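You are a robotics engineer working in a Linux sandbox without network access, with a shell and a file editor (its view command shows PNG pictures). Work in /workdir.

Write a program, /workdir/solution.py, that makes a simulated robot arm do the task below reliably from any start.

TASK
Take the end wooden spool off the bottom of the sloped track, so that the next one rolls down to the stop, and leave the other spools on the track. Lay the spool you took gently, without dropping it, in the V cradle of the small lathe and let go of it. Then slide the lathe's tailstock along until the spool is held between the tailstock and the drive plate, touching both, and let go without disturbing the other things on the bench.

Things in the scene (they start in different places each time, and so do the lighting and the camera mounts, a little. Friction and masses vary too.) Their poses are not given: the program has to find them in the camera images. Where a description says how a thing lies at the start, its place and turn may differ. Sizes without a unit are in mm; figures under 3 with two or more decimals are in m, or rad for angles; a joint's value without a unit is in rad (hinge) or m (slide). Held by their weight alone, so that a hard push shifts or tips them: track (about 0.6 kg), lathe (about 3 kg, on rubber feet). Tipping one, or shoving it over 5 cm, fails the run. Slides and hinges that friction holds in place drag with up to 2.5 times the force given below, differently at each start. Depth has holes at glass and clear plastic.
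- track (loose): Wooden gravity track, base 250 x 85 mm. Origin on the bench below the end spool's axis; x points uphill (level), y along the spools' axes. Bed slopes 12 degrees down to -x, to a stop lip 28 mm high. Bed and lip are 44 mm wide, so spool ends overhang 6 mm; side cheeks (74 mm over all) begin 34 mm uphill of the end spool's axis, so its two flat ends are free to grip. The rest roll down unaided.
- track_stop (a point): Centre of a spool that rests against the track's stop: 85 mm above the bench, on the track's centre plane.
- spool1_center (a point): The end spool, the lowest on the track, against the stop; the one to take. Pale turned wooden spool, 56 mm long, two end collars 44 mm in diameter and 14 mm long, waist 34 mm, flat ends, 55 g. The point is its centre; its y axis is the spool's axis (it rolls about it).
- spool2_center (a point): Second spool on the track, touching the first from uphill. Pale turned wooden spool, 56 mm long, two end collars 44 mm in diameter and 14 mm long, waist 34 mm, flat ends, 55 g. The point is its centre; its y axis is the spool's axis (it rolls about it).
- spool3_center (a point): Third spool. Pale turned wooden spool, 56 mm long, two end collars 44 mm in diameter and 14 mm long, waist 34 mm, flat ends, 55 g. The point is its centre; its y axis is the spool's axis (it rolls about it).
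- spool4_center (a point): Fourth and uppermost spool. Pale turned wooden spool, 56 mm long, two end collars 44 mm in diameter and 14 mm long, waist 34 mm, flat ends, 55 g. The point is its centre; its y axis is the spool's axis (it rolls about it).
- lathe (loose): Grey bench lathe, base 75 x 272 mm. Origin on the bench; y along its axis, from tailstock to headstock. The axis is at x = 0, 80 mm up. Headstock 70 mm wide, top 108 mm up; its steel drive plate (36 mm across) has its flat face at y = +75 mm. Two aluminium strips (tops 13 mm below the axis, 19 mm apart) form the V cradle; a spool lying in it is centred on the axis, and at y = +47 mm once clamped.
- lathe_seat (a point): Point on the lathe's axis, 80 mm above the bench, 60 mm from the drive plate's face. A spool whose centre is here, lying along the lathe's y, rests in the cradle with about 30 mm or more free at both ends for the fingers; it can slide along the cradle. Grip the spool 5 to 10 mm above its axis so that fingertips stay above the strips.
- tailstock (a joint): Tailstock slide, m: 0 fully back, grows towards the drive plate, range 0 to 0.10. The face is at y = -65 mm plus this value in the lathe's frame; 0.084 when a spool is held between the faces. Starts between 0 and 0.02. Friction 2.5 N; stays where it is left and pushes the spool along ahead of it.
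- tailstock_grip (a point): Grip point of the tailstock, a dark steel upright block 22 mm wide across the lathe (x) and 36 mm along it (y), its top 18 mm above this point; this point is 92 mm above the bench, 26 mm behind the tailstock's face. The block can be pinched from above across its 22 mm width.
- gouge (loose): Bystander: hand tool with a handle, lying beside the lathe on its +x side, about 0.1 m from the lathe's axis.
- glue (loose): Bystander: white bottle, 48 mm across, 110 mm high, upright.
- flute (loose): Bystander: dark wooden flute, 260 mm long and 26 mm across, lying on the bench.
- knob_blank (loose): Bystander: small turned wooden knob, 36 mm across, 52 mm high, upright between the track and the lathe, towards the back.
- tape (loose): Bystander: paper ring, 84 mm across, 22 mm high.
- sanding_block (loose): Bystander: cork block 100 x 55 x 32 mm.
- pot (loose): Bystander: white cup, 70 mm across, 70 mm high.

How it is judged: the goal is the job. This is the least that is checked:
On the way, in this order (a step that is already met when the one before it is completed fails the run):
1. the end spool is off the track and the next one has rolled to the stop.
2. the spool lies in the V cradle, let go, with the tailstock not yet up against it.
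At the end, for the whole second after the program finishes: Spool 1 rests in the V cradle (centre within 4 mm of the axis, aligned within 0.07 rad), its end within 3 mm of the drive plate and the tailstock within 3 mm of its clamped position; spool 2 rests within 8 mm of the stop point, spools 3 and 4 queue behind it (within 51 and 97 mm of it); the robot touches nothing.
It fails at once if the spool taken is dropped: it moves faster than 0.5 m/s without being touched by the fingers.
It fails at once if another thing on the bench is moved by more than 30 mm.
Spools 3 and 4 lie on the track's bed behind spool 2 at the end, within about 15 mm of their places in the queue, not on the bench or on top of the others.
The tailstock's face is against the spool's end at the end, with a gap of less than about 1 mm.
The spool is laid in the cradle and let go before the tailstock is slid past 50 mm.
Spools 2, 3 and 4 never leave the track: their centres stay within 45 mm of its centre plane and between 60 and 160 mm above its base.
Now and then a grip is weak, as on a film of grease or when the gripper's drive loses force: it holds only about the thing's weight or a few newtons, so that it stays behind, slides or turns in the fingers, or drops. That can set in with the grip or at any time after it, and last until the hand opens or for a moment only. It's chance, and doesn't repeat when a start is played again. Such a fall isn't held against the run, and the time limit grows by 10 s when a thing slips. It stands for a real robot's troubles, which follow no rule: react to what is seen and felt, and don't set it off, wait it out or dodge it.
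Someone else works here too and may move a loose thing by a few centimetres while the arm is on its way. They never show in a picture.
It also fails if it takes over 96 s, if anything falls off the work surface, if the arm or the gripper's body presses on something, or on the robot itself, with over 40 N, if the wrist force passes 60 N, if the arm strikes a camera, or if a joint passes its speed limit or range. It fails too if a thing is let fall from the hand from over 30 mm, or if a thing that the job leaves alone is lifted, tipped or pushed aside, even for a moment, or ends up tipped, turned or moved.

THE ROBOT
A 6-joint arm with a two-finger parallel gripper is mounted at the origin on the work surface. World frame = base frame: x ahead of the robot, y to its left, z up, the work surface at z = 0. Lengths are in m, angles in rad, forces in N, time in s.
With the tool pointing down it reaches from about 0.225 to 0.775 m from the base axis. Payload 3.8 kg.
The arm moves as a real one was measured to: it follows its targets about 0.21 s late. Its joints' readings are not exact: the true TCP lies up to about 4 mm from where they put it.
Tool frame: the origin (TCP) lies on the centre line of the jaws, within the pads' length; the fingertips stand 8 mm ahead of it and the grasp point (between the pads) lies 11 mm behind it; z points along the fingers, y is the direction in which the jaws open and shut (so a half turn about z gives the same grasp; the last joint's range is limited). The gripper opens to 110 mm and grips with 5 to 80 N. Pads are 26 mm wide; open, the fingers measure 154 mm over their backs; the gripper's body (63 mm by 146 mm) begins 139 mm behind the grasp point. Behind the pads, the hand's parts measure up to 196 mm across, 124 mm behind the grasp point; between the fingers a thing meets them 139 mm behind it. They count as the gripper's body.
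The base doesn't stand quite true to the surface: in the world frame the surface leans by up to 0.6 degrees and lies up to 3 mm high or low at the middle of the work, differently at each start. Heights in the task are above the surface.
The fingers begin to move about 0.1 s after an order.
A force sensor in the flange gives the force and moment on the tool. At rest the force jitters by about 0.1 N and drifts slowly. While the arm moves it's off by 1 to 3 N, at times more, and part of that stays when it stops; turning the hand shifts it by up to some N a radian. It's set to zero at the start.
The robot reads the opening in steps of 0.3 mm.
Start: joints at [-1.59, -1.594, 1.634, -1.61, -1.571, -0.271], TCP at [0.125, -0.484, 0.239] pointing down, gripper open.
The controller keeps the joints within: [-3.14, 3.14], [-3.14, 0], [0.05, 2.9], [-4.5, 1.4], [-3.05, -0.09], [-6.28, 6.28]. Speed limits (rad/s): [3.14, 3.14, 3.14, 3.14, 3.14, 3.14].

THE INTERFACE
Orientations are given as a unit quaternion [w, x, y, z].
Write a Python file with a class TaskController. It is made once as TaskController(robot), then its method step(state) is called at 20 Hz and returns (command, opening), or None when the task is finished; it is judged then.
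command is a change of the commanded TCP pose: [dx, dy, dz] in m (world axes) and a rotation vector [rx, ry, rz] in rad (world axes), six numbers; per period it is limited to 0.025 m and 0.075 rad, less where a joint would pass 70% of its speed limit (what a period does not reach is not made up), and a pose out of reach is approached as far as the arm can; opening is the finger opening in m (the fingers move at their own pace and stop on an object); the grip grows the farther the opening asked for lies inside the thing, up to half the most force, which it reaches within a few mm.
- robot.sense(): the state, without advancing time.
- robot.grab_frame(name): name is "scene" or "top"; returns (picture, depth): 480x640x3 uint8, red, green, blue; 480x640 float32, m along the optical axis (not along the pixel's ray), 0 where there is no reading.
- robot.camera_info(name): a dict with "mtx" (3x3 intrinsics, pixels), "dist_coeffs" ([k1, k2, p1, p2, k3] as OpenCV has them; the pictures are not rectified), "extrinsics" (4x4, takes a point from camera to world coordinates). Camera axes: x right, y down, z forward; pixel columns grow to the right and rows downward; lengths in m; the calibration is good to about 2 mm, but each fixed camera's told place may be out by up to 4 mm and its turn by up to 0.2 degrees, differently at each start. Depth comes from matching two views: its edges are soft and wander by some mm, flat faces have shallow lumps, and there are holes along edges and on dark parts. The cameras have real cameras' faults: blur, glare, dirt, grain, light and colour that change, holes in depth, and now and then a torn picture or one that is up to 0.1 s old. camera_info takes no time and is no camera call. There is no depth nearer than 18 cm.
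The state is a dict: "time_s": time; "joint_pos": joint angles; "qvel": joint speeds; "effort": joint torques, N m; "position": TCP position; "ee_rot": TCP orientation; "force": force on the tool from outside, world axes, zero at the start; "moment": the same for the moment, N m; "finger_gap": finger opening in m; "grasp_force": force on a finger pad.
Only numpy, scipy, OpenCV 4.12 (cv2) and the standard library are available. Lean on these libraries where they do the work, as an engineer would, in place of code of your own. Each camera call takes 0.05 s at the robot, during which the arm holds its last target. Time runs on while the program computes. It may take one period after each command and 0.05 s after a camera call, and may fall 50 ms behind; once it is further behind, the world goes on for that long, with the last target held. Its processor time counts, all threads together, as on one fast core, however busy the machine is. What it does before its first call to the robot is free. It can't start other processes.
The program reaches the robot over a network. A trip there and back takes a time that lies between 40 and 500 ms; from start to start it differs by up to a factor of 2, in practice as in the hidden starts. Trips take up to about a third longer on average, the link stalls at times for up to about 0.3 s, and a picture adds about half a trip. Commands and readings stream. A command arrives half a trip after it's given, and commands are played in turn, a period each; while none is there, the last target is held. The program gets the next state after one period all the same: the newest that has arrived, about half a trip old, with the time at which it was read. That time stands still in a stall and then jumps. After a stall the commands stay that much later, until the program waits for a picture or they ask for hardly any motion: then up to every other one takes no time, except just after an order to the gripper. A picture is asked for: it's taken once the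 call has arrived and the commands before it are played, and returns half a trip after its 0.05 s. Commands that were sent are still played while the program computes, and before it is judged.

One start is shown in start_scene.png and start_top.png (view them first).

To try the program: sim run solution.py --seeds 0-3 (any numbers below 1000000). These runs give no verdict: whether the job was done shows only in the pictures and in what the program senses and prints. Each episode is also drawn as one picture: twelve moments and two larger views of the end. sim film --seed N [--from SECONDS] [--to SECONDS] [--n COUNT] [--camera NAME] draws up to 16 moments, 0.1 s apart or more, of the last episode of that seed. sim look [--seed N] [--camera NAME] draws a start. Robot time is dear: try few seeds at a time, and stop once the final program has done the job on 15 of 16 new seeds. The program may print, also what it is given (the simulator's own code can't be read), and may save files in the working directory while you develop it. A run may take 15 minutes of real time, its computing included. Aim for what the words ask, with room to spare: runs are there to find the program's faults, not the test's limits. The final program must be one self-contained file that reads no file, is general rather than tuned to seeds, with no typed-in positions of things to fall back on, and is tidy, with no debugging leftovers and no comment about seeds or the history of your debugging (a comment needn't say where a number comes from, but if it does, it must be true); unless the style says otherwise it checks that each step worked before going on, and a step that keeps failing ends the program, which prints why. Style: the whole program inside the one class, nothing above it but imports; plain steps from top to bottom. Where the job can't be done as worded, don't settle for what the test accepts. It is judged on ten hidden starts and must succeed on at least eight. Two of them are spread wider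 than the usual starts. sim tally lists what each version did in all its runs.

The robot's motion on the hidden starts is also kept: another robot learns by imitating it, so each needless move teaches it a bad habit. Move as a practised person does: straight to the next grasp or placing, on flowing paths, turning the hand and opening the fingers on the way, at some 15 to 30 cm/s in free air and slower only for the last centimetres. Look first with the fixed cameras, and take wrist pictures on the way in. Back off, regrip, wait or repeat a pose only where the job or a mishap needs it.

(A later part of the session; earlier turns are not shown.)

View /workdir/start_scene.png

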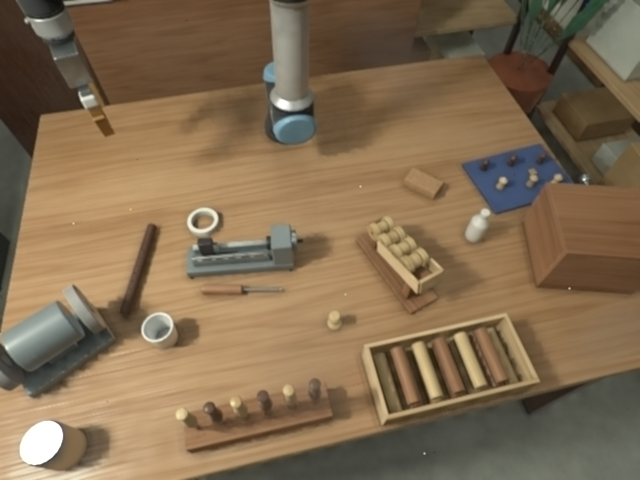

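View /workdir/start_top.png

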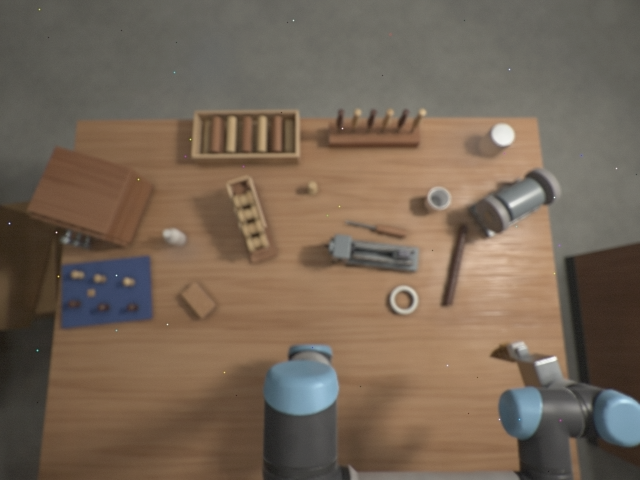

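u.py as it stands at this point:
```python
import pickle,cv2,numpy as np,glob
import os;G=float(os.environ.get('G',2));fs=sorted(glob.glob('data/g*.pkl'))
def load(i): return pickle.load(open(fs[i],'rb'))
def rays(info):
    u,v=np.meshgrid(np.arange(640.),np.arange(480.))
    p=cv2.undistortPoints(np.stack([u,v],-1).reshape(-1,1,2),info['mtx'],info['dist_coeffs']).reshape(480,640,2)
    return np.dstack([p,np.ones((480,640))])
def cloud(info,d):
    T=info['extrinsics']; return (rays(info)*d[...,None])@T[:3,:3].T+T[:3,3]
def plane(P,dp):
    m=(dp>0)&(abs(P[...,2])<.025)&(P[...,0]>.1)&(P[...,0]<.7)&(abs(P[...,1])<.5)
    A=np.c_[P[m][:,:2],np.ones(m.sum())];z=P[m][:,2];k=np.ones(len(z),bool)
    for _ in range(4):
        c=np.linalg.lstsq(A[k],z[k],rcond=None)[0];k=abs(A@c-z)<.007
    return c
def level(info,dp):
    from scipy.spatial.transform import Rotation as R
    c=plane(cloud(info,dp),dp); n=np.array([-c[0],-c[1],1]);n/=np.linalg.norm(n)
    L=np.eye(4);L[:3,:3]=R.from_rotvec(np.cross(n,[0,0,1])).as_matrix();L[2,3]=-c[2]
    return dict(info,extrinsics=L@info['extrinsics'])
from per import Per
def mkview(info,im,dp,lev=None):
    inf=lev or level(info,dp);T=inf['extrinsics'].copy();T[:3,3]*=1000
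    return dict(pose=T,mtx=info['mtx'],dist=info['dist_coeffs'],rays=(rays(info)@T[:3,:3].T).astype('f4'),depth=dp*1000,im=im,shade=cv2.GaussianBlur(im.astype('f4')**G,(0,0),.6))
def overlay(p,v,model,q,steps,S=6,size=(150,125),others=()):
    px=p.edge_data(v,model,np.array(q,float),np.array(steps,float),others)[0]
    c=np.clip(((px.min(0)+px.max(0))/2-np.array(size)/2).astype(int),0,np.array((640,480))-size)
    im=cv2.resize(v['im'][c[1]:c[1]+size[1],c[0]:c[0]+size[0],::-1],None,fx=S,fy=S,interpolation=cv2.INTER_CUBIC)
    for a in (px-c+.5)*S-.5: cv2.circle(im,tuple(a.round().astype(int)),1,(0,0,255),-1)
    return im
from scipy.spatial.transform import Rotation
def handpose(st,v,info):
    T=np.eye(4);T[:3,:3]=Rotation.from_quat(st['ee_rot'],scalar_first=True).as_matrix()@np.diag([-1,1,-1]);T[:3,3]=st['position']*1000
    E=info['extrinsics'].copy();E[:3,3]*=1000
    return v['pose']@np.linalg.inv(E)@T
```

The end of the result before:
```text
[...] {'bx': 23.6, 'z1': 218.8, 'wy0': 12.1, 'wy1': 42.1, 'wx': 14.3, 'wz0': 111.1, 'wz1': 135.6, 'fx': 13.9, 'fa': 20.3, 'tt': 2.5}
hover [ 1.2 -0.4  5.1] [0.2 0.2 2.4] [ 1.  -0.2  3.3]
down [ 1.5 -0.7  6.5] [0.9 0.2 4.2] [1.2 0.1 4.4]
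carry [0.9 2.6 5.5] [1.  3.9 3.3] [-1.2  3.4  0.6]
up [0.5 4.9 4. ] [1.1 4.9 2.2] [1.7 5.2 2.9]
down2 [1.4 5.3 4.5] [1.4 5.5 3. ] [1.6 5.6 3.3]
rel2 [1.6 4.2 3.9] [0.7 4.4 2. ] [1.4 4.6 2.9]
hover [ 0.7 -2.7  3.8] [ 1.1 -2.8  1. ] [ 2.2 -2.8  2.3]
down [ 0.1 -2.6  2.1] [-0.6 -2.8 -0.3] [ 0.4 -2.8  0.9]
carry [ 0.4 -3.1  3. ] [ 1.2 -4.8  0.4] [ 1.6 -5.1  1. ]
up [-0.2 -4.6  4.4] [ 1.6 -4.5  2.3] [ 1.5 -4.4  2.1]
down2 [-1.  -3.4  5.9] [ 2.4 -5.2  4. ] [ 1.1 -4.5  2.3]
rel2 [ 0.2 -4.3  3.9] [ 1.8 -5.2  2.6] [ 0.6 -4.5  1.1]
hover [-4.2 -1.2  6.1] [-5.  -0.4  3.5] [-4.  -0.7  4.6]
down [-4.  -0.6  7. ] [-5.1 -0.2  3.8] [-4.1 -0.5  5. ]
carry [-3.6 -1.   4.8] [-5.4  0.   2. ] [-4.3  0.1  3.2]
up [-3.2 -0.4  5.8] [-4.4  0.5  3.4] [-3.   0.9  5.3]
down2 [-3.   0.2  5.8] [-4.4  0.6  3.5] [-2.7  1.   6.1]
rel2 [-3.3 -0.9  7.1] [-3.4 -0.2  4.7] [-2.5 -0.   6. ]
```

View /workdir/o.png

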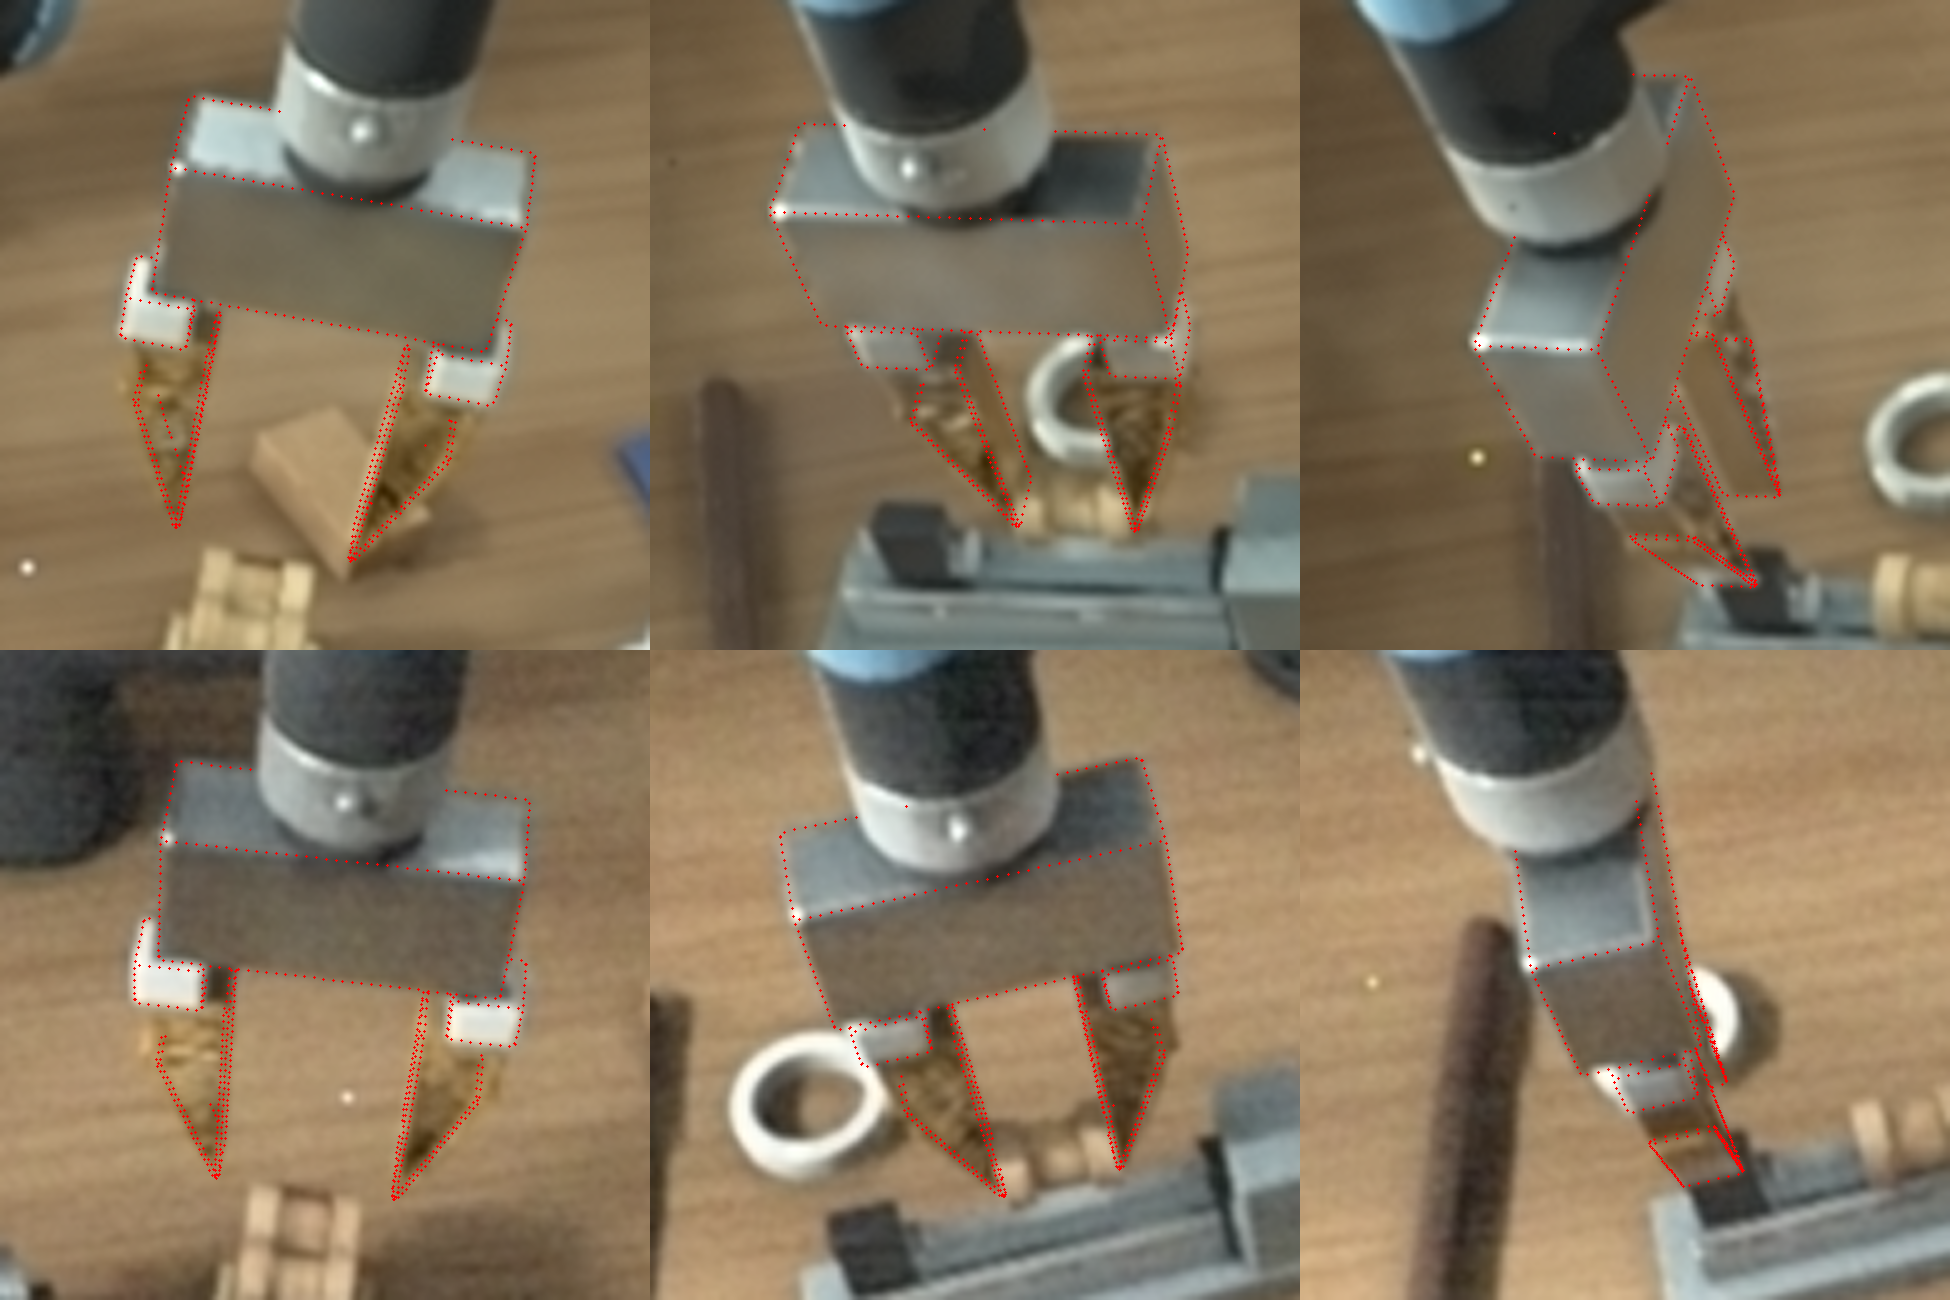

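```bash
cd /workdir; cat > solution.py <<'E'
import cv2
import numpy as np
from scipy.spatial.transform import Rotation


class TaskController:
    """Moves the end spool from the track to the lathe and closes the tailstock on it.

    Lengths are in mm. Poses are 4 x 4 matrices in the bench frame, which is the scene camera's
    idea of the world, levelled on the bench top. The hand's frame has its origin at the TCP,
    z from the fingertips to the wrist and y along the jaws. Things are found by fitting models
    made of boxes and discs, first to the depth picture and then to the colour picture's edges.
    The hand is found the same way, which cancels the errors of the camera's mount and the joints.
    """

    PERIOD = 0.05
    FAST, NEAR, CREEP = 260.0, 110.0, 3.0  # mm/s: in free air, close to things, feeling for contact
    CARRY_HEIGHT = 170.0                   # TCP height at which a held spool clears the track
    CLAMPED = 84.0                         # tailstock slide with a spool between the faces

    def __init__(self, robot):
        self.robot = robot
        self.state = None
        self.target = None        # commanded hand pose, in the robot's frame
        self.opening = 110.0
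        self.level = np.eye(4)    # robot's frame to bench frame, going by the camera's calibration
        self.offset = np.zeros(3)  # where the hand is seen, less where the joints put it
        self.cameras = {}
        self.first_views = {}
        self.track = None         # x, y, yaw
        self.lathe = None         # x, y, yaw, tailstock slide
        self.loose = None         # pose of the spool when it has strayed from the track
        self.held = None          # pose of the spool in the hand
        self.width = 56.0         # size of the spool between the fingers
        self.steps = self.job()

    def step(self, state):
        self.state = state
        try:
            return next(self.steps, None)
        except RuntimeError as reason:
            print("Stopped:", reason)
            return None

    # ------------------------------------------------------------------ the job

    def job(self):
        self.survey()
        for _ in range(5):
            if (yield from self.pick_up()) and (yield from self.lay_in_cradle()):
                break
            yield from self.find_spool()
            if self.loose is not None and self.in_cradle(self.loose):
                break
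        else:
            raise RuntimeError("the spool could not be brought to the cradle")
        for _ in range(4):
            if (yield from self.close_tailstock()):
                print("Done: the spool is held between the tailstock and the drive plate.")
                return
        raise RuntimeError("the tailstock could not be brought up against the spool")

    def survey(self):
        """Find the bench top, the track and the lathe before moving."""
        self.target = self.measured()
        self.first_views["top"] = self.picture("top")
        for _ in range(3):
            view = self.first_views["scene"] = self.picture("scene")
            self.level = self.cameras["scene"]["level"]
            self.track = self.locate(view, self.track_parts, None)
            self.lathe = self.locate(view, self.lathe_parts, None, (10,))
            if self.track is not None and self.lathe is not None:
                return
        raise RuntimeError("the track and the lathe are not both to be seen")

    def pick_up(self):
        """Go above the spool, look again in case it was moved, then go down and grip it."""
        grasp = self.choose_grasp()
        for _ in range(3):
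            hover = self.backed_off(grasp, 63)
            self.opening = self.width + (18 if self.loose is None else 24)
            yield from self.travel(hover)
            view = yield from self.look(track=True, lathe=self.loose is not None)
            if self.loose is not None:
                self.follow_spool(view)
            grasp = self.choose_grasp()
            if np.linalg.norm((self.backed_off(grasp, 63) - hover)[:3, 3]) < 60:
                break
        if not (yield from self.approach(grasp, 38)):
            print("Something is in the way of the grip.")
            return False
        self.opening = self.width - 20
        yield from self.wait(1.5, lambda: self.state["grasp_force"] > 15 or self.gap() < self.width - 8)
        if not self.holding():
            print("The fingers did not close on the spool.")
        return self.holding()

    def lay_in_cradle(self):
        """Carry the spool over, see how it sits in the hand, lower it until it touches, let go."""
        lift = self.commanded()
        rise = max(self.CARRY_HEIGHT - lift[2, 3], 45)
        lean = self.frame(yaw=self.track[2])[:3, 0] * (-0.2 * rise if self.loose is None else 0)
        lift[:3, 3] += lean + (0, 0, rise)
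        place = self.place_pose()
        over = self.raised(place, self.CARRY_HEIGHT - place[2, 3])
        yield from self.move([(lift, 150), (over, self.FAST), (self.raised(place, 62), 150)], self.lost)
        if self.lost():
            print("The spool slipped out of the fingers.")
            return False

        view = yield from self.look(lathe=True, track=True, spools=3)
        if not self.queue_advanced(view):
            view = yield from self.look(track=True, spools=3)
            if not self.queue_advanced(view):
                raise RuntimeError("the next spool has not rolled down to the stop")
        self.measure_held(view)

        place = self.place_pose()
        if self.lost() or not (yield from self.approach(self.raised(place, 3), 38, np.eye(3)[2], self.lost)):
            print("The spool was lost or blocked on its way down.")
            return False
        yield from self.wait(1.0, lambda: self.lag() < 1.0)
        free = self.force()
        yield from self.move([(self.raised(place, -6), self.CREEP)],
                             lambda: self.force()[2] - free[2] > 1.2 or self.lost(), blend=0)
        yield self.command(self.raised(self.measured(), 0.2))
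        self.opening = self.width + 10
        yield from self.wait(1.5, lambda: self.gap() > self.width + 3)
        self.loose = self.lathe_frame() @ self.frame(0, self.seat(), 80)
        return True

    def close_tailstock(self):
        """Pinch the tailstock, slide it until the spool stops it, let go and check the result."""
        here = self.commanded()
        hover = self.raised(self.tailstock_grip(), 46)
        if here[2, 3] < hover[2, 3] - 10:
            yield from self.move([(self.raised(here, hover[2, 3] - here[2, 3]), self.NEAR), (hover, 180)])
        else:
            yield from self.travel(hover)
        self.opening = 42
        view = yield from self.look(lathe=True)
        if self.spool_on_axis(view) is None:
            print("The spool is not lying in the cradle.")
            yield from self.find_spool()
            if not self.in_cradle(self.loose) and (yield from self.pick_up()):
                yield from self.lay_in_cradle()
            return False
        if not (yield from self.approach(self.tailstock_grip(), 28)):
            print("Something is in the way of the tailstock.")
            return False

        stopped = (yield from self.pinch()) and (yield from self.slide())
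        self.opening = 42
        yield from self.wait(1.5, lambda: self.gap() > 27)
        yield from self.move([(self.raised(self.commanded(), 60), 150)])

        self.lathe[3] = (np.linalg.inv(self.lathe_frame()) @ self.commanded())[1, 3] + 91
        view = yield from self.look(lathe=True)
        spool = self.spool_on_axis(view)
        tolerance = 3.5 if stopped else 1.0
        if spool is not None and spool > 47 - 3.5 and self.lathe[3] > self.CLAMPED - tolerance:
            return True
        print("The tailstock is not yet up against the spool.")
        return False

    def pinch(self):
        """Close the fingers gradually, giving way sideways so that the lathe is not pushed."""
        self.opening = 26
        yield from self.wait(1.0, lambda: self.lag() < 1.0)
        self.unloaded = self.force()
        for opening in np.linspace(26, 19.6, 12):
            self.opening = opening
            yield self.give_way(0)
        for _ in range(24):
            if self.state["grasp_force"] > 15:
                break
            yield self.give_way(0)
        return 19.8 < self.gap() < 24

    def slide(self):
        """Slide the tailstock, the last part slowly. True if it was felt to come to a stop."""
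        axis = self.lathe_frame()[:3, 1]
        start = self.measured()[:3, 3]
        length = self.CLAMPED - self.lathe[3]
        sent, speed, drags = 0.0, 0.0, []
        while True:
            gone = (self.measured()[:3, 3] - start) @ axis
            drag = (self.unloaded - self.force()) @ axis
            if drag > 20 or (len(drags) > 5 and gone > length - 8 and drag > np.median(drags[-20:]) + 2.5):
                yield self.give_way((gone - sent) * 0.5)
                return True
            if sent > length + 6 or self.gap() < 19.8:
                return False
            if gone > min(10, length / 4):
                drags.append(drag)
            speed = max(self.CREEP, min(speed + 10, 90, 4 * (length - 3 - sent)))
            sent += speed * self.PERIOD
            yield self.give_way(speed * self.PERIOD)

    def give_way(self, advance):
        """One period along the lathe's axis, yielding across it and leaning on it a little."""
        axes = self.lathe_frame()[:3, :3]
        load = (self.force() - self.unloaded) @ axes - (0, 0, 2.0 if advance else 0.0)
        shift = np.clip(0.01 * (load - np.clip(load, -0.5, 0.5)), -0.1, 0.1)
        shift[1] = advance
        return self.command(self.frame(*(axes @ shift)) @ self.target)

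    # ------------------------------------------------------------------ poses for the hand

    def choose_grasp(self):
        """The hand pose for gripping the spool where it now lies. Sets self.held and self.width."""
        by_ends = self.frame(z=-3)
        if self.loose is None:
            spool, grip, self.width = self.frame(*self.track[:2], 85, self.track[2]), by_ends, 56
        else:
            spool, grip, self.width = self.clearest_grip(by_ends)
        grasp = self.nearest_turn(spool @ grip)
        self.held = np.linalg.inv(grasp) @ spool
        return grasp

    def clearest_grip(self, by_ends):
        """Of the ways to grip a strayed spool, the one with the least in the way of the hand."""
        if abs(self.loose[2, 1]) > 0.7:
            # A standing spool is gripped with the hand aslant, so that it can be turned onto its side.
            upright = [self.frame(*self.loose[:3, 3], yaw) @ self.rolled(np.pi / 2) for yaw in np.arange(8) * np.pi / 4]
            options = [(spool, self.frame(0, 14, 3, np.pi / 2, np.pi / 4), 44) for spool in upright]
        else:
            options = [(self.loose, by_ends, 56)]
            options += [(self.loose, self.frame(0, y, 2, np.pi / 2), 44) for y in (-14, 14)]
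        inside = np.abs(self.apply(np.linalg.inv(self.loose), self.clutter))
        clutter = self.clutter[(np.hypot(inside[:, 0], inside[:, 2]) > 29) | (inside[:, 1] > 35)]

        def crowding(option):
            spool, grip, width = option
            x, y, z = self.apply(np.linalg.inv(spool @ grip), clutter).T
            fingers = (np.abs(x) < 17) & (z > -10) & (np.abs(y) < width / 2 + 22 + np.minimum(0.4 * z, 32))
            body = (np.abs(x) < 40) & (np.abs(y) < 85) & (z > 140)
            return np.count_nonzero(fingers | body) + (0 if width == 56 else 10)

        return min(options, key=crowding)

    def seat(self):
        """Place along the cradle with room for the fingers at both ends of the spool."""
        return 10 + self.lathe[3] / 4

    def place_pose(self):
        seat = self.lathe_frame() @ self.frame(0, self.seat(), 80)
        return self.nearest(seat @ self.frame(yaw=turn) @ np.linalg.inv(self.held) for turn in (0, np.pi))

    def tailstock_grip(self):
        return self.nearest_turn(self.lathe_frame() @ self.frame(0, self.lathe[3] - 91, 88, -np.pi / 2))

    def nearest_turn(self, pose):
        return self.nearest((pose, pose @ self.frame(yaw=np.pi)))

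    def nearest(self, poses):
        """The pose that takes the least turning, of equals the one nearer the wrist's start."""
        now, home = self.commanded(), self.frame(yaw=-1.0)
        return max(poses, key=lambda pose: np.trace(pose[:3, :3].T @ (now + 0.2 * home)[:3, :3]))

    def lathe_frame(self):
        return self.frame(*self.lathe[:2], 0, self.lathe[2])

    def raised(self, pose, height):
        return self.frame(z=height) @ pose

    def backed_off(self, pose, distance):
        return pose @ self.frame(z=distance)

    # ------------------------------------------------------------------ moving and feeling

    def travel(self, goal):
        """Move through free air, staying above the things on the bench until over the goal."""
        here = self.commanded()
        route = [goal]
        if np.linalg.norm((goal - here)[:2, 3]) > 30:
            if goal[2, 3] < 140:
                route.insert(0, self.raised(goal, self.CARRY_HEIGHT - goal[2, 3]))
            if here[2, 3] < 140:
                route.insert(0, self.raised(here, self.CARRY_HEIGHT - here[2, 3]))
        yield from self.move([(pose, self.FAST) for pose in route])

    def approach(self, goal, straight, direction=None, give_up=lambda: False):
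        """Line up with the goal and run the last stretch straight in. Backs out if that is blocked."""
        lined_up = self.frame(*(straight * (goal[:3, 2] if direction is None else direction))) @ goal
        free = self.force()

        def blocked():
            return (self.force() - free)[2] > 8

        yield from self.move([(lined_up, self.NEAR), (goal, 0.7 * self.NEAR)], lambda: blocked() or give_up())
        yield from self.wait(1.0, lambda: blocked() or self.lag() < 5)
        if blocked():
            yield from self.move([(lined_up, self.NEAR)], blend=0)
            return False
        return not give_up()

    def move(self, route, stop=lambda: False, blend=0.45):
        """Follow (pose, speed) legs, rounding the corners and the ends over `blend` seconds."""
        start = self.target
        base = Rotation.from_matrix(start[:3, :3])
        knots, times = [np.r_[start[:3, 3], 0, 0, 0]], [0.0]
        for pose, speed in route:
            pose = np.linalg.inv(self.to_bench()) @ pose
            knots.append(np.r_[pose[:3, 3], (Rotation.from_matrix(pose[:3, :3]) * base.inv()).as_rotvec()])
            leg = knots[-1] - knots[-2]
            times.append(times[-1] + max(np.linalg.norm(leg[:3]) / speed, np.linalg.norm(leg[3:]) / 1.3, 1e-3))
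        window = np.hanning(int(blend / self.PERIOD) + 3)[1:-1]
        clock = np.arange(2 - len(window), times[-1] / self.PERIOD + len(window)) * self.PERIOD
        path = [np.convolve(np.interp(clock, times, column), window / window.sum(), "valid")
                for column in np.transpose(knots)]
        for point in np.transpose(path):
            if stop():
                return
            pose = self.frame(*point[:3])
            pose[:3, :3] = (Rotation.from_rotvec(point[3:]) * base).as_matrix()
            yield self.command(pose)

    def wait(self, seconds, until=lambda: False):
        for _ in range(round(seconds / self.PERIOD)):
            if until():
                return
            yield self.command(self.target)

    def command(self, pose):
        shift = (pose - self.target)[:3, 3] / 1000
        turn = Rotation.from_matrix(pose[:3, :3] @ self.target[:3, :3].T).as_rotvec()
        self.target = pose
        return np.r_[shift, turn], self.opening / 1000

    def measured(self):
        """The hand's pose in the robot's frame, going by the joints."""
        pose = self.frame(*(self.state["position"] * 1000))
        pose[:3, :3] = Rotation.from_quat(np.roll(self.state["ee_rot"], -1)).as_matrix() * (-1, 1, -1)
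        return pose

    def to_bench(self):
        return self.frame(*self.offset) @ self.level

    def commanded(self):
        return self.to_bench() @ self.target

    def lag(self):
        return np.linalg.norm((self.target - self.measured())[:3, 3])

    def force(self):
        return np.array(self.state["force"])

    def gap(self):
        return self.state["finger_gap"] * 1000

    def holding(self):
        return abs(self.gap() - self.width) < 5

    def lost(self):
        return not self.holding()

    # ------------------------------------------------------------------ looking

    def look(self, track=False, lathe=False, spools=4):
        """Take a picture and update the hand's offset and the poses asked for.

        A result that differs from the one before it counts only once another picture confirms it.
        """
        yield from self.wait(1.5, lambda: self.lag() < 4)
        spools = spools if self.loose is None else 3
        for _ in range(4):
            view = self.picture("scene")
            self.state = self.robot.sense()
            sure = self.sight_hand(view)
            if track:
                found = self.locate(view, lambda *p: self.track_parts(*p, spools), self.track)
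                sure &= self.agree(found, self.track)
                self.track = self.track if found is None else found
            if lathe:
                found = self.locate(view, self.lathe_parts, self.lathe)
                sure &= self.agree(found, self.lathe)
                self.lathe = self.lathe if found is None else found
            if sure:
                return view
            yield self.command(self.target)
        raise RuntimeError("the pictures do not show the hand and the work clearly")

    @staticmethod
    def agree(found, before):
        return found is not None and np.hypot(*(found - before)[:2]) < 4 and abs(found[2] - before[2]) < 0.03

    def sight_hand(self, view):
        told = self.level @ self.measured()

        def model(*offset):
            return self.hand_parts(self.frame(*offset) @ told)

        rough = self.fit_depth(view, model, self.offset, (2, 2, 2), self.finger_parts(self.frame(*self.offset) @ told))
        fine = np.append(self.fit_edges(view, lambda x, y: model(x, y, rough[2]), rough[:2], (2, 2)), rough[2])
        good = np.linalg.norm(fine - rough) < 5 and np.linalg.norm(fine) < 20
        if good:
            self.offset = fine
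        hand = self.to_bench() @ self.measured()
        view["hand"] = self.hand_parts(hand) + self.finger_parts(hand)
        return good

    def locate(self, view, model, last, extras=()):
        """Fit the track or the lathe where it was last, or else search for it. None if not found."""
        for search in (False, True):
            if not search and last is None:
                continue
            pose = last
            if search:
                extras = extras if last is None else last[3:]
                pose = np.r_[self.search(view, model(0, 0, 0, *extras), last), extras]
            steps = (2, 2, 0.02, 2)[:len(pose)]
            if len(pose) == 4:
                pose = np.append(pose[:3], self.find_tailstock(view, pose))
            rough = self.fit_depth(view, model, pose, steps, view["hand"])
            if not search and np.hypot(*(rough - last)[:2]) > 6:
                continue
            if self.evidence(view, model(*rough), view["hand"]) > 0.8:
                return self.fit_edges(view, model, rough, steps, view["hand"])
        return None

    def find_tailstock(self, view, pose):
        """The slide near the expected one at which the tailstock best explains the depth picture."""
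        slides = np.clip(pose[3] + np.array([0, -10, 10]), 0, 90)
        return max(slides, key=lambda s: self.evidence(view, self.lathe_parts(*pose[:3], s)[-1:], view["hand"]))

    def queue_advanced(self, view):
        """True if a spool lies at the stop and the fourth place in the queue is empty."""
        parts = self.track_parts(*self.track)
        first = self.evidence(view, parts[5:8], parts[:5] + parts[8:14] + view["hand"])
        fourth = self.evidence(view, parts[14:], parts[:14] + view["hand"])
        return first > 0.5 > fourth

    def measure_held(self, view):
        """Correct self.held for the spool having shifted in the fingers."""
        hand = self.to_bench() @ self.measured()
        others = view["hand"] + self.lathe_parts(*self.lathe)

        def model(x, z):
            return self.spool_parts(hand @ self.frame(x, 0, z) @ self.held)

        sag = max((0, -8, -16, -24), key=lambda z: self.evidence(view, model(0, z), others))
        shift = self.fit_edges(view, model, self.fit_depth(view, model, (0, sag), (2, 2), others), (2, 2), others)
        if np.linalg.norm(shift) > 3:
            self.held = self.frame(shift[0], 0, shift[1]) @ self.held

    def spool_on_axis(self, view):
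        """The place along the lathe of the spool lying in its cradle, or None."""
        others = view["hand"] + self.lathe_parts(*self.lathe)

        def model(y, x=0.0, z=0.0):
            return self.spool_parts(self.lathe_frame() @ self.frame(x, y, 80 + z))

        y = max(np.arange(-33, 48, 10), key=lambda y: self.evidence(view, model(y), others))
        y, x, z = self.fit_depth(view, model, (y, 0, 0), (2, 2, 2), others)
        if np.hypot(x, z) > 7 or self.evidence(view, model(y), others) < 0.7:
            return None
        return self.fit_edges(view, model, (y,), (2,), others)[0]

    # ------------------------------------------------------------------ a spool that has strayed

    def find_spool(self):
        raise RuntimeError("todo")
        yield

    # ------------------------------------------------------------------ models

    def spool_parts(self, at):
        return [self.disc(at, 22, (-28, -14)), self.disc(at, 17, (-14, 14)), self.disc(at, 22, (14, 28))]

    def track_parts(self, x, y, yaw, spools=4):
        """Base, bed, two cheeks and the end wall, then three parts for each spool."""
        at = self.frame(x, y, 0, yaw)
        bed = at @ self.frame(z=85, pitch=np.radians(-12))
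        parts = [self.box(at, (-45, 205), (-42.5, 42.5), (0, 12)),
                 self.box(bed, (-28, 188), (-22, 22), (-30, -22)),
                 self.box(bed, (34, 188), (30.5, 37), (-31, 7)),
                 self.box(bed, (34, 188), (-37, -30.5), (-31, 7)),
                 self.box(bed, (188, 197), (-37, 37), (-31, 8))]
        for place in range(spools):
            parts += self.spool_parts(bed @ self.frame(x=44 * place))
        return parts

    def lathe_parts(self, x, y, yaw, slide):
        """Base, headstock, two rails, two strips, drive plate, hand wheel and, last, the tailstock."""
        at = self.frame(x, y, 0, yaw)
        return [self.box(at, (-37.5, 37.5), (-138, 134), (0, 28)),
                self.box(at, (-35, 35), (84, 134), (28, 108)),
                self.box(at, (12, 22), (-115, 84), (28, 58)),
                self.box(at, (-22, -12), (-115, 84), (28, 58)),
                self.box(at @ self.frame(z=80, pitch=-np.pi / 4), (-8.5, 3.6), (-115, 74), (-25, -22)),
                self.box(at @ self.frame(z=80, pitch=np.pi / 4), (-3.6, 8.5), (-115, 74), (-25, -22)),
                self.disc(at @ self.frame(z=80), 18, (75, 84)),
                self.disc(at @ self.frame(z=80), 21, (134, 147)),
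                self.box(at, (-11, 11), (slide - 109, slide - 73), (40, 110))]

    def hand_parts(self, at):
        """The gripper's body and the two finger carriers."""
        half = self.gap() / 2
        return [self.box(at, (-24.5, 24.5), (-73, 73), (150, 221)),
                self.box(at, (-14.5, 14.5), (half + 12, half + 42), (111, 135)),
                self.box(at, (-14.5, 14.5), (-half - 42, -half - 12), (111, 135))]

    def finger_parts(self, at):
        """The tapered fingers, each as a stack of three boxes."""
        half = self.gap() / 2
        return [self.box(at, (-13.5, 13.5), (side * half, side * (half + thickness)), heights)
                for side in (-1, 1) for thickness, heights in ((8, (-8, 15)), (19, (15, 45)), (33, (45, 111)))]

    def box(self, at, xs, ys, zs):
        """A part is (is it round, its pose, its half sizes)."""
        spans = np.array([xs, ys, zs], float)
        return False, at @ self.frame(*spans.mean(1)), np.ptp(spans, axis=1) / 2

    def disc(self, at, radius, ys):
        return True, at @ self.frame(y=(ys[0] + ys[1]) / 2), np.array([radius, (ys[1] - ys[0]) / 2, radius])

    # ------------------------------------------------------------------ fitting models to pictures

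    def picture(self, name):
        """A view: the camera's geometry in the bench frame, with depth and linear colour."""
        colour, depth = self.robot.grab_frame(name)
        depth = np.asarray(depth, np.float32) * 1000
        if name not in self.cameras:
            self.cameras[name] = self.levelled_camera(self.robot.camera_info(name), depth)
        light = cv2.GaussianBlur(colour.astype(np.float32) ** 2, (0, 0), 0.6)
        return dict(self.cameras[name], depth=depth, light=light, hand=[])

    def levelled_camera(self, info, depth):
        mtx, dist = np.array(info["mtx"], float), np.array(info["dist_coeffs"], float)
        pose = np.array(info["extrinsics"], float)
        pose[:3, 3] *= 1000
        flat = cv2.initUndistortRectifyMap  # placeholder
        pixels = np.mgrid[:480, :640][::-1].reshape(2, -1).T.astype(np.float32)
        rays = np.c_[cv2.undistortPoints(pixels[:, None], mtx, dist)[:, 0], np.ones(len(pixels))]
        points = self.apply(pose, rays[::7] * depth.reshape(-1, 1)[::7])
        points = points[(np.abs(points - (400, 0, 0)) < (300, 500, 25)).all(1)]
        rows, keep = np.c_[points[:, :2], np.ones(len(points))], slice(None)
        for _ in range(4):
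            plane = np.linalg.lstsq(rows[keep], points[keep, 2], rcond=None)[0]
            keep = np.abs(rows @ plane - points[:, 2]) < 7
        level = self.frame(z=-plane[2], pitch=plane[0]) @ self.rolled(-plane[1])
        pose = level @ pose
        rays = (rays @ pose[:3, :3].T).reshape(480, 640, 3).astype(np.float32)
        return dict(mtx=mtx, dist=dist, pose=pose, rays=rays, level=level)

    def search(self, view, parts, near):
        """Rough x, y and yaw of a model, by matching its heights to those seen."""
        cell, size = 6, 51
        if near is None:
            low, high, yaws = np.array([0, -700]), np.array([950, 700]), np.radians(np.arange(-180, 180, 10))
        else:
            low, high, yaws = near[:2] - 340, near[:2] + 340, near[2] + np.radians(np.arange(-30, 31, 6))
        points = self.points(view)[view["depth"] > 0]
        points = points[(points[:, :2] > low).all(1) & (points[:, :2] < high).all(1) & (points[:, 2] < 145)]
        height = np.full(((high - low) // cell).astype(int) + 2, -99, np.float32)
        np.maximum.at(height, tuple(((points[:, :2] - low) // cell).astype(int).T), points[:, 2])
        known = (height > -20).astype(np.float32)

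        middle = parts[0][1][:3, 3]
        grid = (np.mgrid[:size, :size].reshape(2, -1).T - size // 2) * cell + middle[:2]
        drop = self.cast(parts, np.c_[grid, np.full(len(grid), 200)], np.tile((0, 0, -1), (len(grid), 1)))
        shape = np.maximum(200 - drop, 0).reshape(size, size)
        best = (np.inf,)
        for yaw in yaws:
            turn = cv2.getRotationMatrix2D((size // 2, size // 2), np.degrees(yaw), 1)
            turned = cv2.warpAffine(shape, turn, (size, size))
            mask = cv2.dilate((turned > 5).astype(np.float32), np.ones((3, 3)))
            hh, ht, tt, seen = (cv2.matchTemplate(known * height ** i, mask * turned ** j, cv2.TM_CCORR)
                                for i, j in ((2, 0), (1, 1), (0, 2), (0, 0)))
            cost = (hh - 2 * ht + tt + 40 ** 2 * (mask.sum() - seen)) / mask.sum()
            index = np.unravel_index(cost.argmin(), cost.shape)
            if cost[index] < best[0]:
                origin = low + np.add(index, size / 2) * cell - self.apply(self.frame(yaw=yaw), middle)[:2]
                best = (cost[index], *origin, yaw)
        return best[1:]

    def fit_depth(self, view, model, guess, steps, others=()):
        """Robust Gauss-Newton fit of model(*parameters) to the depth picture."""
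        params, steps = np.array(guess, float), np.array(steps, float)
        window = self.window(view, model(*params))
        behind, seen = self.render(view, window, others), view["depth"][window]

        def expect(p):
            return cv2.GaussianBlur(self.render(view, window, model(*p), behind), (0, 0), 1.4)[seen > 0]

        for _ in range(4):
            now = expect(params)
            jacobian = np.stack([expect(params + step) - now for step in np.diag(steps)], 1)
            error = seen[seen > 0] - now
            weighted = jacobian.T / (16 + (jacobian ** 2).sum(1) / 2 + error ** 2 / 4)
            params += steps * np.linalg.solve(weighted @ jacobian + np.eye(len(steps)), weighted @ error)
        return params

    def fit_edges(self, view, model, guess, steps, others=()):
        """Refine parameters so that the model's visible edges lie on edges in the colour picture."""
        params, steps = np.array(guess, float), np.array(steps, float)
        parts, eye = model(*params), view["pose"][:3, 3]
        outlines = [self.outline(part, eye) for part in parts]

        def edge_points(solids, ahead=0.0):
            return np.vstack([self.apply(pose, points + ahead * along)
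                              for (_, pose, _), (points, along) in zip(solids, outlines)])

        points = edge_points(parts)
        pixels, depth = self.project(view, points)
        tangent = self.project(view, edge_points(parts, 1.0))[0] - pixels
        normal = tangent[:, ::-1] * (1, -1) / (np.linalg.norm(tangent, axis=1, keepdims=True) + 1e-9)
        jacobian = np.stack([((self.project(view, edge_points(model(*(params + step))))[0] - pixels) * normal).sum(1)
                             for step in np.diag(steps)], 1)
        column, row = np.clip(pixels.round().astype(int), 0, (639, 479)).T
        seen = view["depth"][row, column]
        visible = (self.cast(parts + list(others), eye, points - eye, 0.3) > 0.9999) & ((seen == 0) | (seen > depth - 30))
        if not visible.any():
            return params
        pixels, normal, jacobian = pixels[visible], normal[visible], jacobian[visible]

        across = np.arange(-16, 17) / 4
        samples = (pixels[:, None] + across[:, None] * normal[:, None]).astype(np.float32)
        profile = cv2.remap(view["light"], samples, None, cv2.INTER_CUBIC)
        contrast = np.linalg.norm(np.gradient(profile, axis=1), axis=2)
        contrast /= contrast.max(1, keepdims=True) + 0.02 * np.abs(profile).mean((1, 2))[:, None] + 1
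        change = np.zeros(len(steps))
        for reach in np.linspace(1.0, 0.5, 40):
            pull = contrast ** 2 * np.exp(-0.5 * ((across - (jacobian @ change)[:, None]) / reach) ** 2)
            change = np.linalg.solve(jacobian.T * pull.sum(1) @ jacobian + np.eye(len(steps)), jacobian.T @ (pull @ across))
        return params + steps * change

    def evidence(self, view, parts, others=()):
        """Of the pixels that the parts should change, the share whose depth shows them to be there."""
        window = self.window(view, parts)
        without = self.render(view, window, others)
        there = cv2.GaussianBlur(self.render(view, window, parts, without), (0, 0), 1.4)
        seen, change = view["depth"][window], cv2.GaussianBlur(without, (0, 0), 1.4) - there
        telling = (change > 15) & (seen > 0) & (seen > there - 60)
        shown = np.abs(seen - there) < np.maximum(0.35 * change, 8)
        return np.count_nonzero(shown & telling) / (np.count_nonzero(telling) + 5)

    def window(self, view, parts):
        corners = np.mgrid[-1:2:2, -1:2:2, -1:2:2].reshape(3, -1).T
        pixels, _ = self.project(view, np.vstack([self.apply(pose, corners * half) for _, pose, half in parts]))
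        low = np.clip(pixels.min(0) - 6, 0, (630, 470)).astype(int)
        high = np.clip(pixels.max(0) + 6, low + 9, (640, 480)).astype(int)
        return slice(low[1], high[1]), slice(low[0], high[0])

    def render(self, view, window, parts, behind=None):
        """Depth picture of the parts in front of `behind`, or else of the bare bench."""
        rays, eye = view["rays"][window], view["pose"][:3, 3]
        behind = -eye[2] / rays[..., 2] if behind is None else behind
        return np.minimum(self.cast(parts, eye, rays.reshape(-1, 3)).reshape(behind.shape), behind)

    @staticmethod
    def cast(parts, origins, rays, shrink=0.0):
        """How far along each ray the first part is hit."""
        nearest = np.full(len(rays), np.inf, np.float32)
        rays = np.ascontiguousarray(rays.T, np.float32)
        for is_round, pose, half in parts:
            start = np.atleast_2d((origins - pose[:3, 3]) @ pose[:3, :3]).T.astype(np.float32)
            way = pose[:3, :3].T.astype(np.float32) @ rays + 1e-9
            half = (half - shrink).astype(np.float32)[:, None]
            middle, reach = -start / way, half / np.abs(way)
            enter, leave = (middle - reach).max(0), (middle + reach).min(0)
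            if is_round:
                scale = way[0] ** 2 + way[2] ** 2 + 1e-9
                middle = -(start[0] * way[0] + start[2] * way[2]) / scale
                inside = half[0] ** 2 - (start[0] + middle * way[0]) ** 2 - (start[2] + middle * way[2]) ** 2
                reach = np.sign(inside) * np.sqrt(np.abs(inside) / scale)
                enter, leave = np.maximum(enter, middle - reach), np.minimum(leave, middle + reach)
            nearest = np.where((enter < leave) & (enter < nearest), enter, nearest)
        return nearest

    @staticmethod
    def outline(part, eye):
        """Points along a part's edges and the edges' directions, in the part's frame."""
        is_round, pose, half = part
        points, directions = [], []
        if is_round:
            angle = np.linspace(0, 2 * np.pi, 28, endpoint=False)
            for end in (-1, 1):
                points.append(np.c_[np.cos(angle), np.full(28, end), np.sin(angle)] * half)
                directions.append(np.c_[-np.sin(angle), np.zeros(28), np.cos(angle)])
            flank = np.cross((eye - pose[:3, 3]) @ pose[:3, :3], (0, 1, 0))
            lines = [(side * half[0] * flank / np.linalg.norm(flank), 1) for side in (-1, 1)]
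        else:
            lines = [(np.roll((0, a, b), axis) * half, axis) for axis in range(3) for a in (-1, 1) for b in (-1, 1)]
        for middle, axis in lines:
            count = max(1, int(half[axis] / 2))
            points.append(middle + np.outer((np.arange(count) + 0.5) / count * 2 - 1, np.eye(3)[axis] * half))
            directions.append(np.tile(np.eye(3)[axis], (count, 1)))
        return np.vstack(points), np.vstack(directions)

    def project(self, view, points):
        """Pixels and depths of points in the bench frame."""
        local = self.apply(np.linalg.inv(view["pose"]), points)
        pixels, _ = cv2.projectPoints(local, np.zeros(3), np.zeros(3), view["mtx"], view["dist"])
        return pixels[:, 0], local[:, 2]

    @staticmethod
    def points(view):
        return view["rays"] * view["depth"][..., None] + view["pose"][:3, 3].astype(np.float32)

    # ------------------------------------------------------------------ frames

    @staticmethod
    def frame(x=0.0, y=0.0, z=0.0, yaw=0.0, pitch=0.0):
        cy, sy, cp, sp = np.cos(yaw), np.sin(yaw), np.cos(pitch), np.sin(pitch)
        return np.array([[cy * cp, -sy, cy * sp, x], [sy * cp, cy, sy * sp, y], [-sp, 0, cp, z], [0, 0, 0, 1]])

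    @staticmethod
    def rolled(angle):
        c, s = np.cos(angle), np.sin(angle)
        return np.array([[1, 0, 0, 0], [0, c, -s, 0], [0, s, c, 0], [0, 0, 0, 1]])

    @staticmethod
    def apply(pose, points):
        return points @ pose[:3, :3].T + pose[:3, 3]
E
sed -i '/# placeholder/d' solution.py
cat > wrap.py <<'E'

import pickle,sys
np.set_printoptions(precision=1,suppress=True,linewidth=200)
Base=TaskController
class TaskController(Base):
    def __init__(s,robot):
        s.log=[];s.pics=[];s.ev=[];s.last=None
        class R:
            def grab_frame(_,n):
                r=robot.grab_frame(n);s.pics.append((n,*r,robot.sense(),s.where()));return r
            def __getattr__(_,k): return getattr(robot,k)
        super().__init__(R())
        s.key=int(robot.camera_info('top')['extrinsics'][0,3]*1e6)
    def where(s):
        f=sys._getframe();o=[]
        while f:
            if f.f_locals.get('self') is s:o.append(f.f_code.co_name)
            f=f.f_back
        return '/'.join(o[::-1][2:])
    def command(s,p):
        s.tag=s.where();return super().command(p)
    def step(s,st):
        s.tag=''
        try: r=super().step(st)
        except Exception:
            import traceback;print(traceback.format_exc());r=None
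        s.log.append(dict(st,cmd=s.target,open=s.opening,tag=s.tag,B=s.to_bench(),lathe=None if s.lathe is None else s.lathe.copy(),track=s.track))
        if r is None:
            print('key',s.key)
            pickle.dump(dict(log=s.log,pics=s.pics,info={n:s.robot.camera_info(n) for n in('scene','top')}),open('data/r%d.pkl'%s.key,'wb'))
        return r
    def evidence(s,*a):
        e=super().evidence(*a);s.e=e;return e
    def look(s,**k):
        n=len(s.pics);v=yield from super().look(**k)
        print('%.1f look x%d'%(s.state['time_s'],len(s.pics)-n),'off',s.offset,'T',s.track*[1,1,57.3],'L',s.lathe*[1,1,57.3,1],'e %.2f'%s.e);return v
    def measure_held(s,v):
        f=s.fit_edges
        def g(v,m,a,*r):
            b=f(v,m,a,*r);print('  held',a,b);return b
        s.fit_edges=g;super().measure_held(v);del s.fit_edges
    def spool_on_axis(s,v):
        r=super().spool_on_axis(v);print('  spool y',r and round(r,1),'e %.2f'%s.e);return r
    def slide(s):
        r=yield from super().slide();print('  slide',r,(np.linalg.inv(s.lathe_frame())@s.to_bench()@s.measured())[:3,3]);return r
    def close_tailstock(s):
        print('  laid at',(np.linalg.inv(s.lathe_frame())@s.commanded()@s.held)[:3,3]);return (yield from super().close_tailstock())
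E
cat > run.sh <<'E'
cat solution.py wrap.py $2 > dev.py; sim run dev.py --seeds $1 | grep -v -e printed: -e drawn
E
cat > off.py <<'E'
import pickle,glob,numpy as np,time
from solution import TaskController as T
np.set_printoptions(precision=2,suppress=True,linewidth=200)
class Fake:
    def __init__(s,info): s.info=info
    def camera_info(s,n): return s.info[n]
    def grab_frame(s,n): return s.fr
    def sense(s): return s.st
if __name__=='__main__':
  for f in sorted(glob.glob('data/g*.pkl')):
    d=pickle.load(open(f,'rb'));r=Fake(d['info']);c=T(r);r.fr=d['fr'][0][1:];t=time.process_time();v=c.picture('scene');t1=time.process_time()
    a=c.locate(v,c.track_parts,None);b=c.locate(v,c.lathe_parts,None,(10,));t2=time.process_time()
    print(a,b,round(c.evidence(v,c.track_parts(*a)),2),round(c.evidence(v,c.lathe_parts(*b)),2),round(t1-t,2),round(t2-t1,2),end=' | ')
    for parts,p in((c.track_parts(*a),a),(c.lathe_parts(*b),b)):
        w=c.window(v,parts);v2=dict(v,depth=v['depth'].copy());v2['depth'][w]=c.render(v,w,[])
        m=c.track_parts if len(p)==3 else lambda x,y,a:c.lathe_parts(x,y,a,10)
        q=c.fit_depth(v2,m,c.search(v2,m(0,0,0),None),(2,2,.02));print(round(c.evidence(v2,m(*q)),2),end=' ')
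    print()
E
OMP_NUM_THREADS=1 python3 off.py
```

```text
[ 501.98 -113.87    0.16] [495.97 226.31  -0.05  12.79] 0.92 0.96 0.07 0.42 | 0.3 0.33 
[435.82  77.23  -0.33] [ 461.14 -215.87    0.11   -0.87] 0.91 0.96 0.07 0.4 | 0.17 0.23 
[ 518.56 -100.05   -0.33] [494.01 155.54   0.15   4.66] 0.92 0.96 0.06 0.41 | 0.4 0.34 
[543.38 141.51  -0.71] [ 544.74 -229.02   -0.19    0.95] 0.92 0.94 0.06 0.44 | 0.18 0.18 
[410.6  215.03  -0.43] [ 459.99 -278.7    -0.23   15.31] 0.92 0.92 0.06 0.4 | 0.36 0.37 
[488.61 271.35  -0.39] [ 478.23 -102.36   -0.16    9.54] 0.92 0.96 0.05 0.37 | 0.17 0.28 
[ 457.1  -265.16   -0.09] [496.02 275.68  -0.22  15.82] 0.92 0.96 0.06 0.39 | 0.31 0.33 
[ 536.57 -204.52    0.43] [579.24 198.05  -0.17   3.41] 0.94 0.95 0.06 0.42 | 0.3 0.31 
[ 547.41 -143.22    0.29] [555.01 191.2    0.21  10.92] 0.94 0.93 0.06 0.43 | 0.28 0.22 
[385.59 189.14   0.09] [ 465.61 -277.05   -0.06   14.17] 0.91 0.95 0.06 0.39 | 0.19 0.28 
[503.36 168.26  -0.12] [ 495.14 -160.38    0.16   13.91] 0.95 0.94 0.07 0.39 | 0.3 0.29 
[527.65 118.28  -0.23] [ 515.07 -166.8    -0.09   17.93] 0.94 0.95 0.06 0.38 | 0.31 0.2
```

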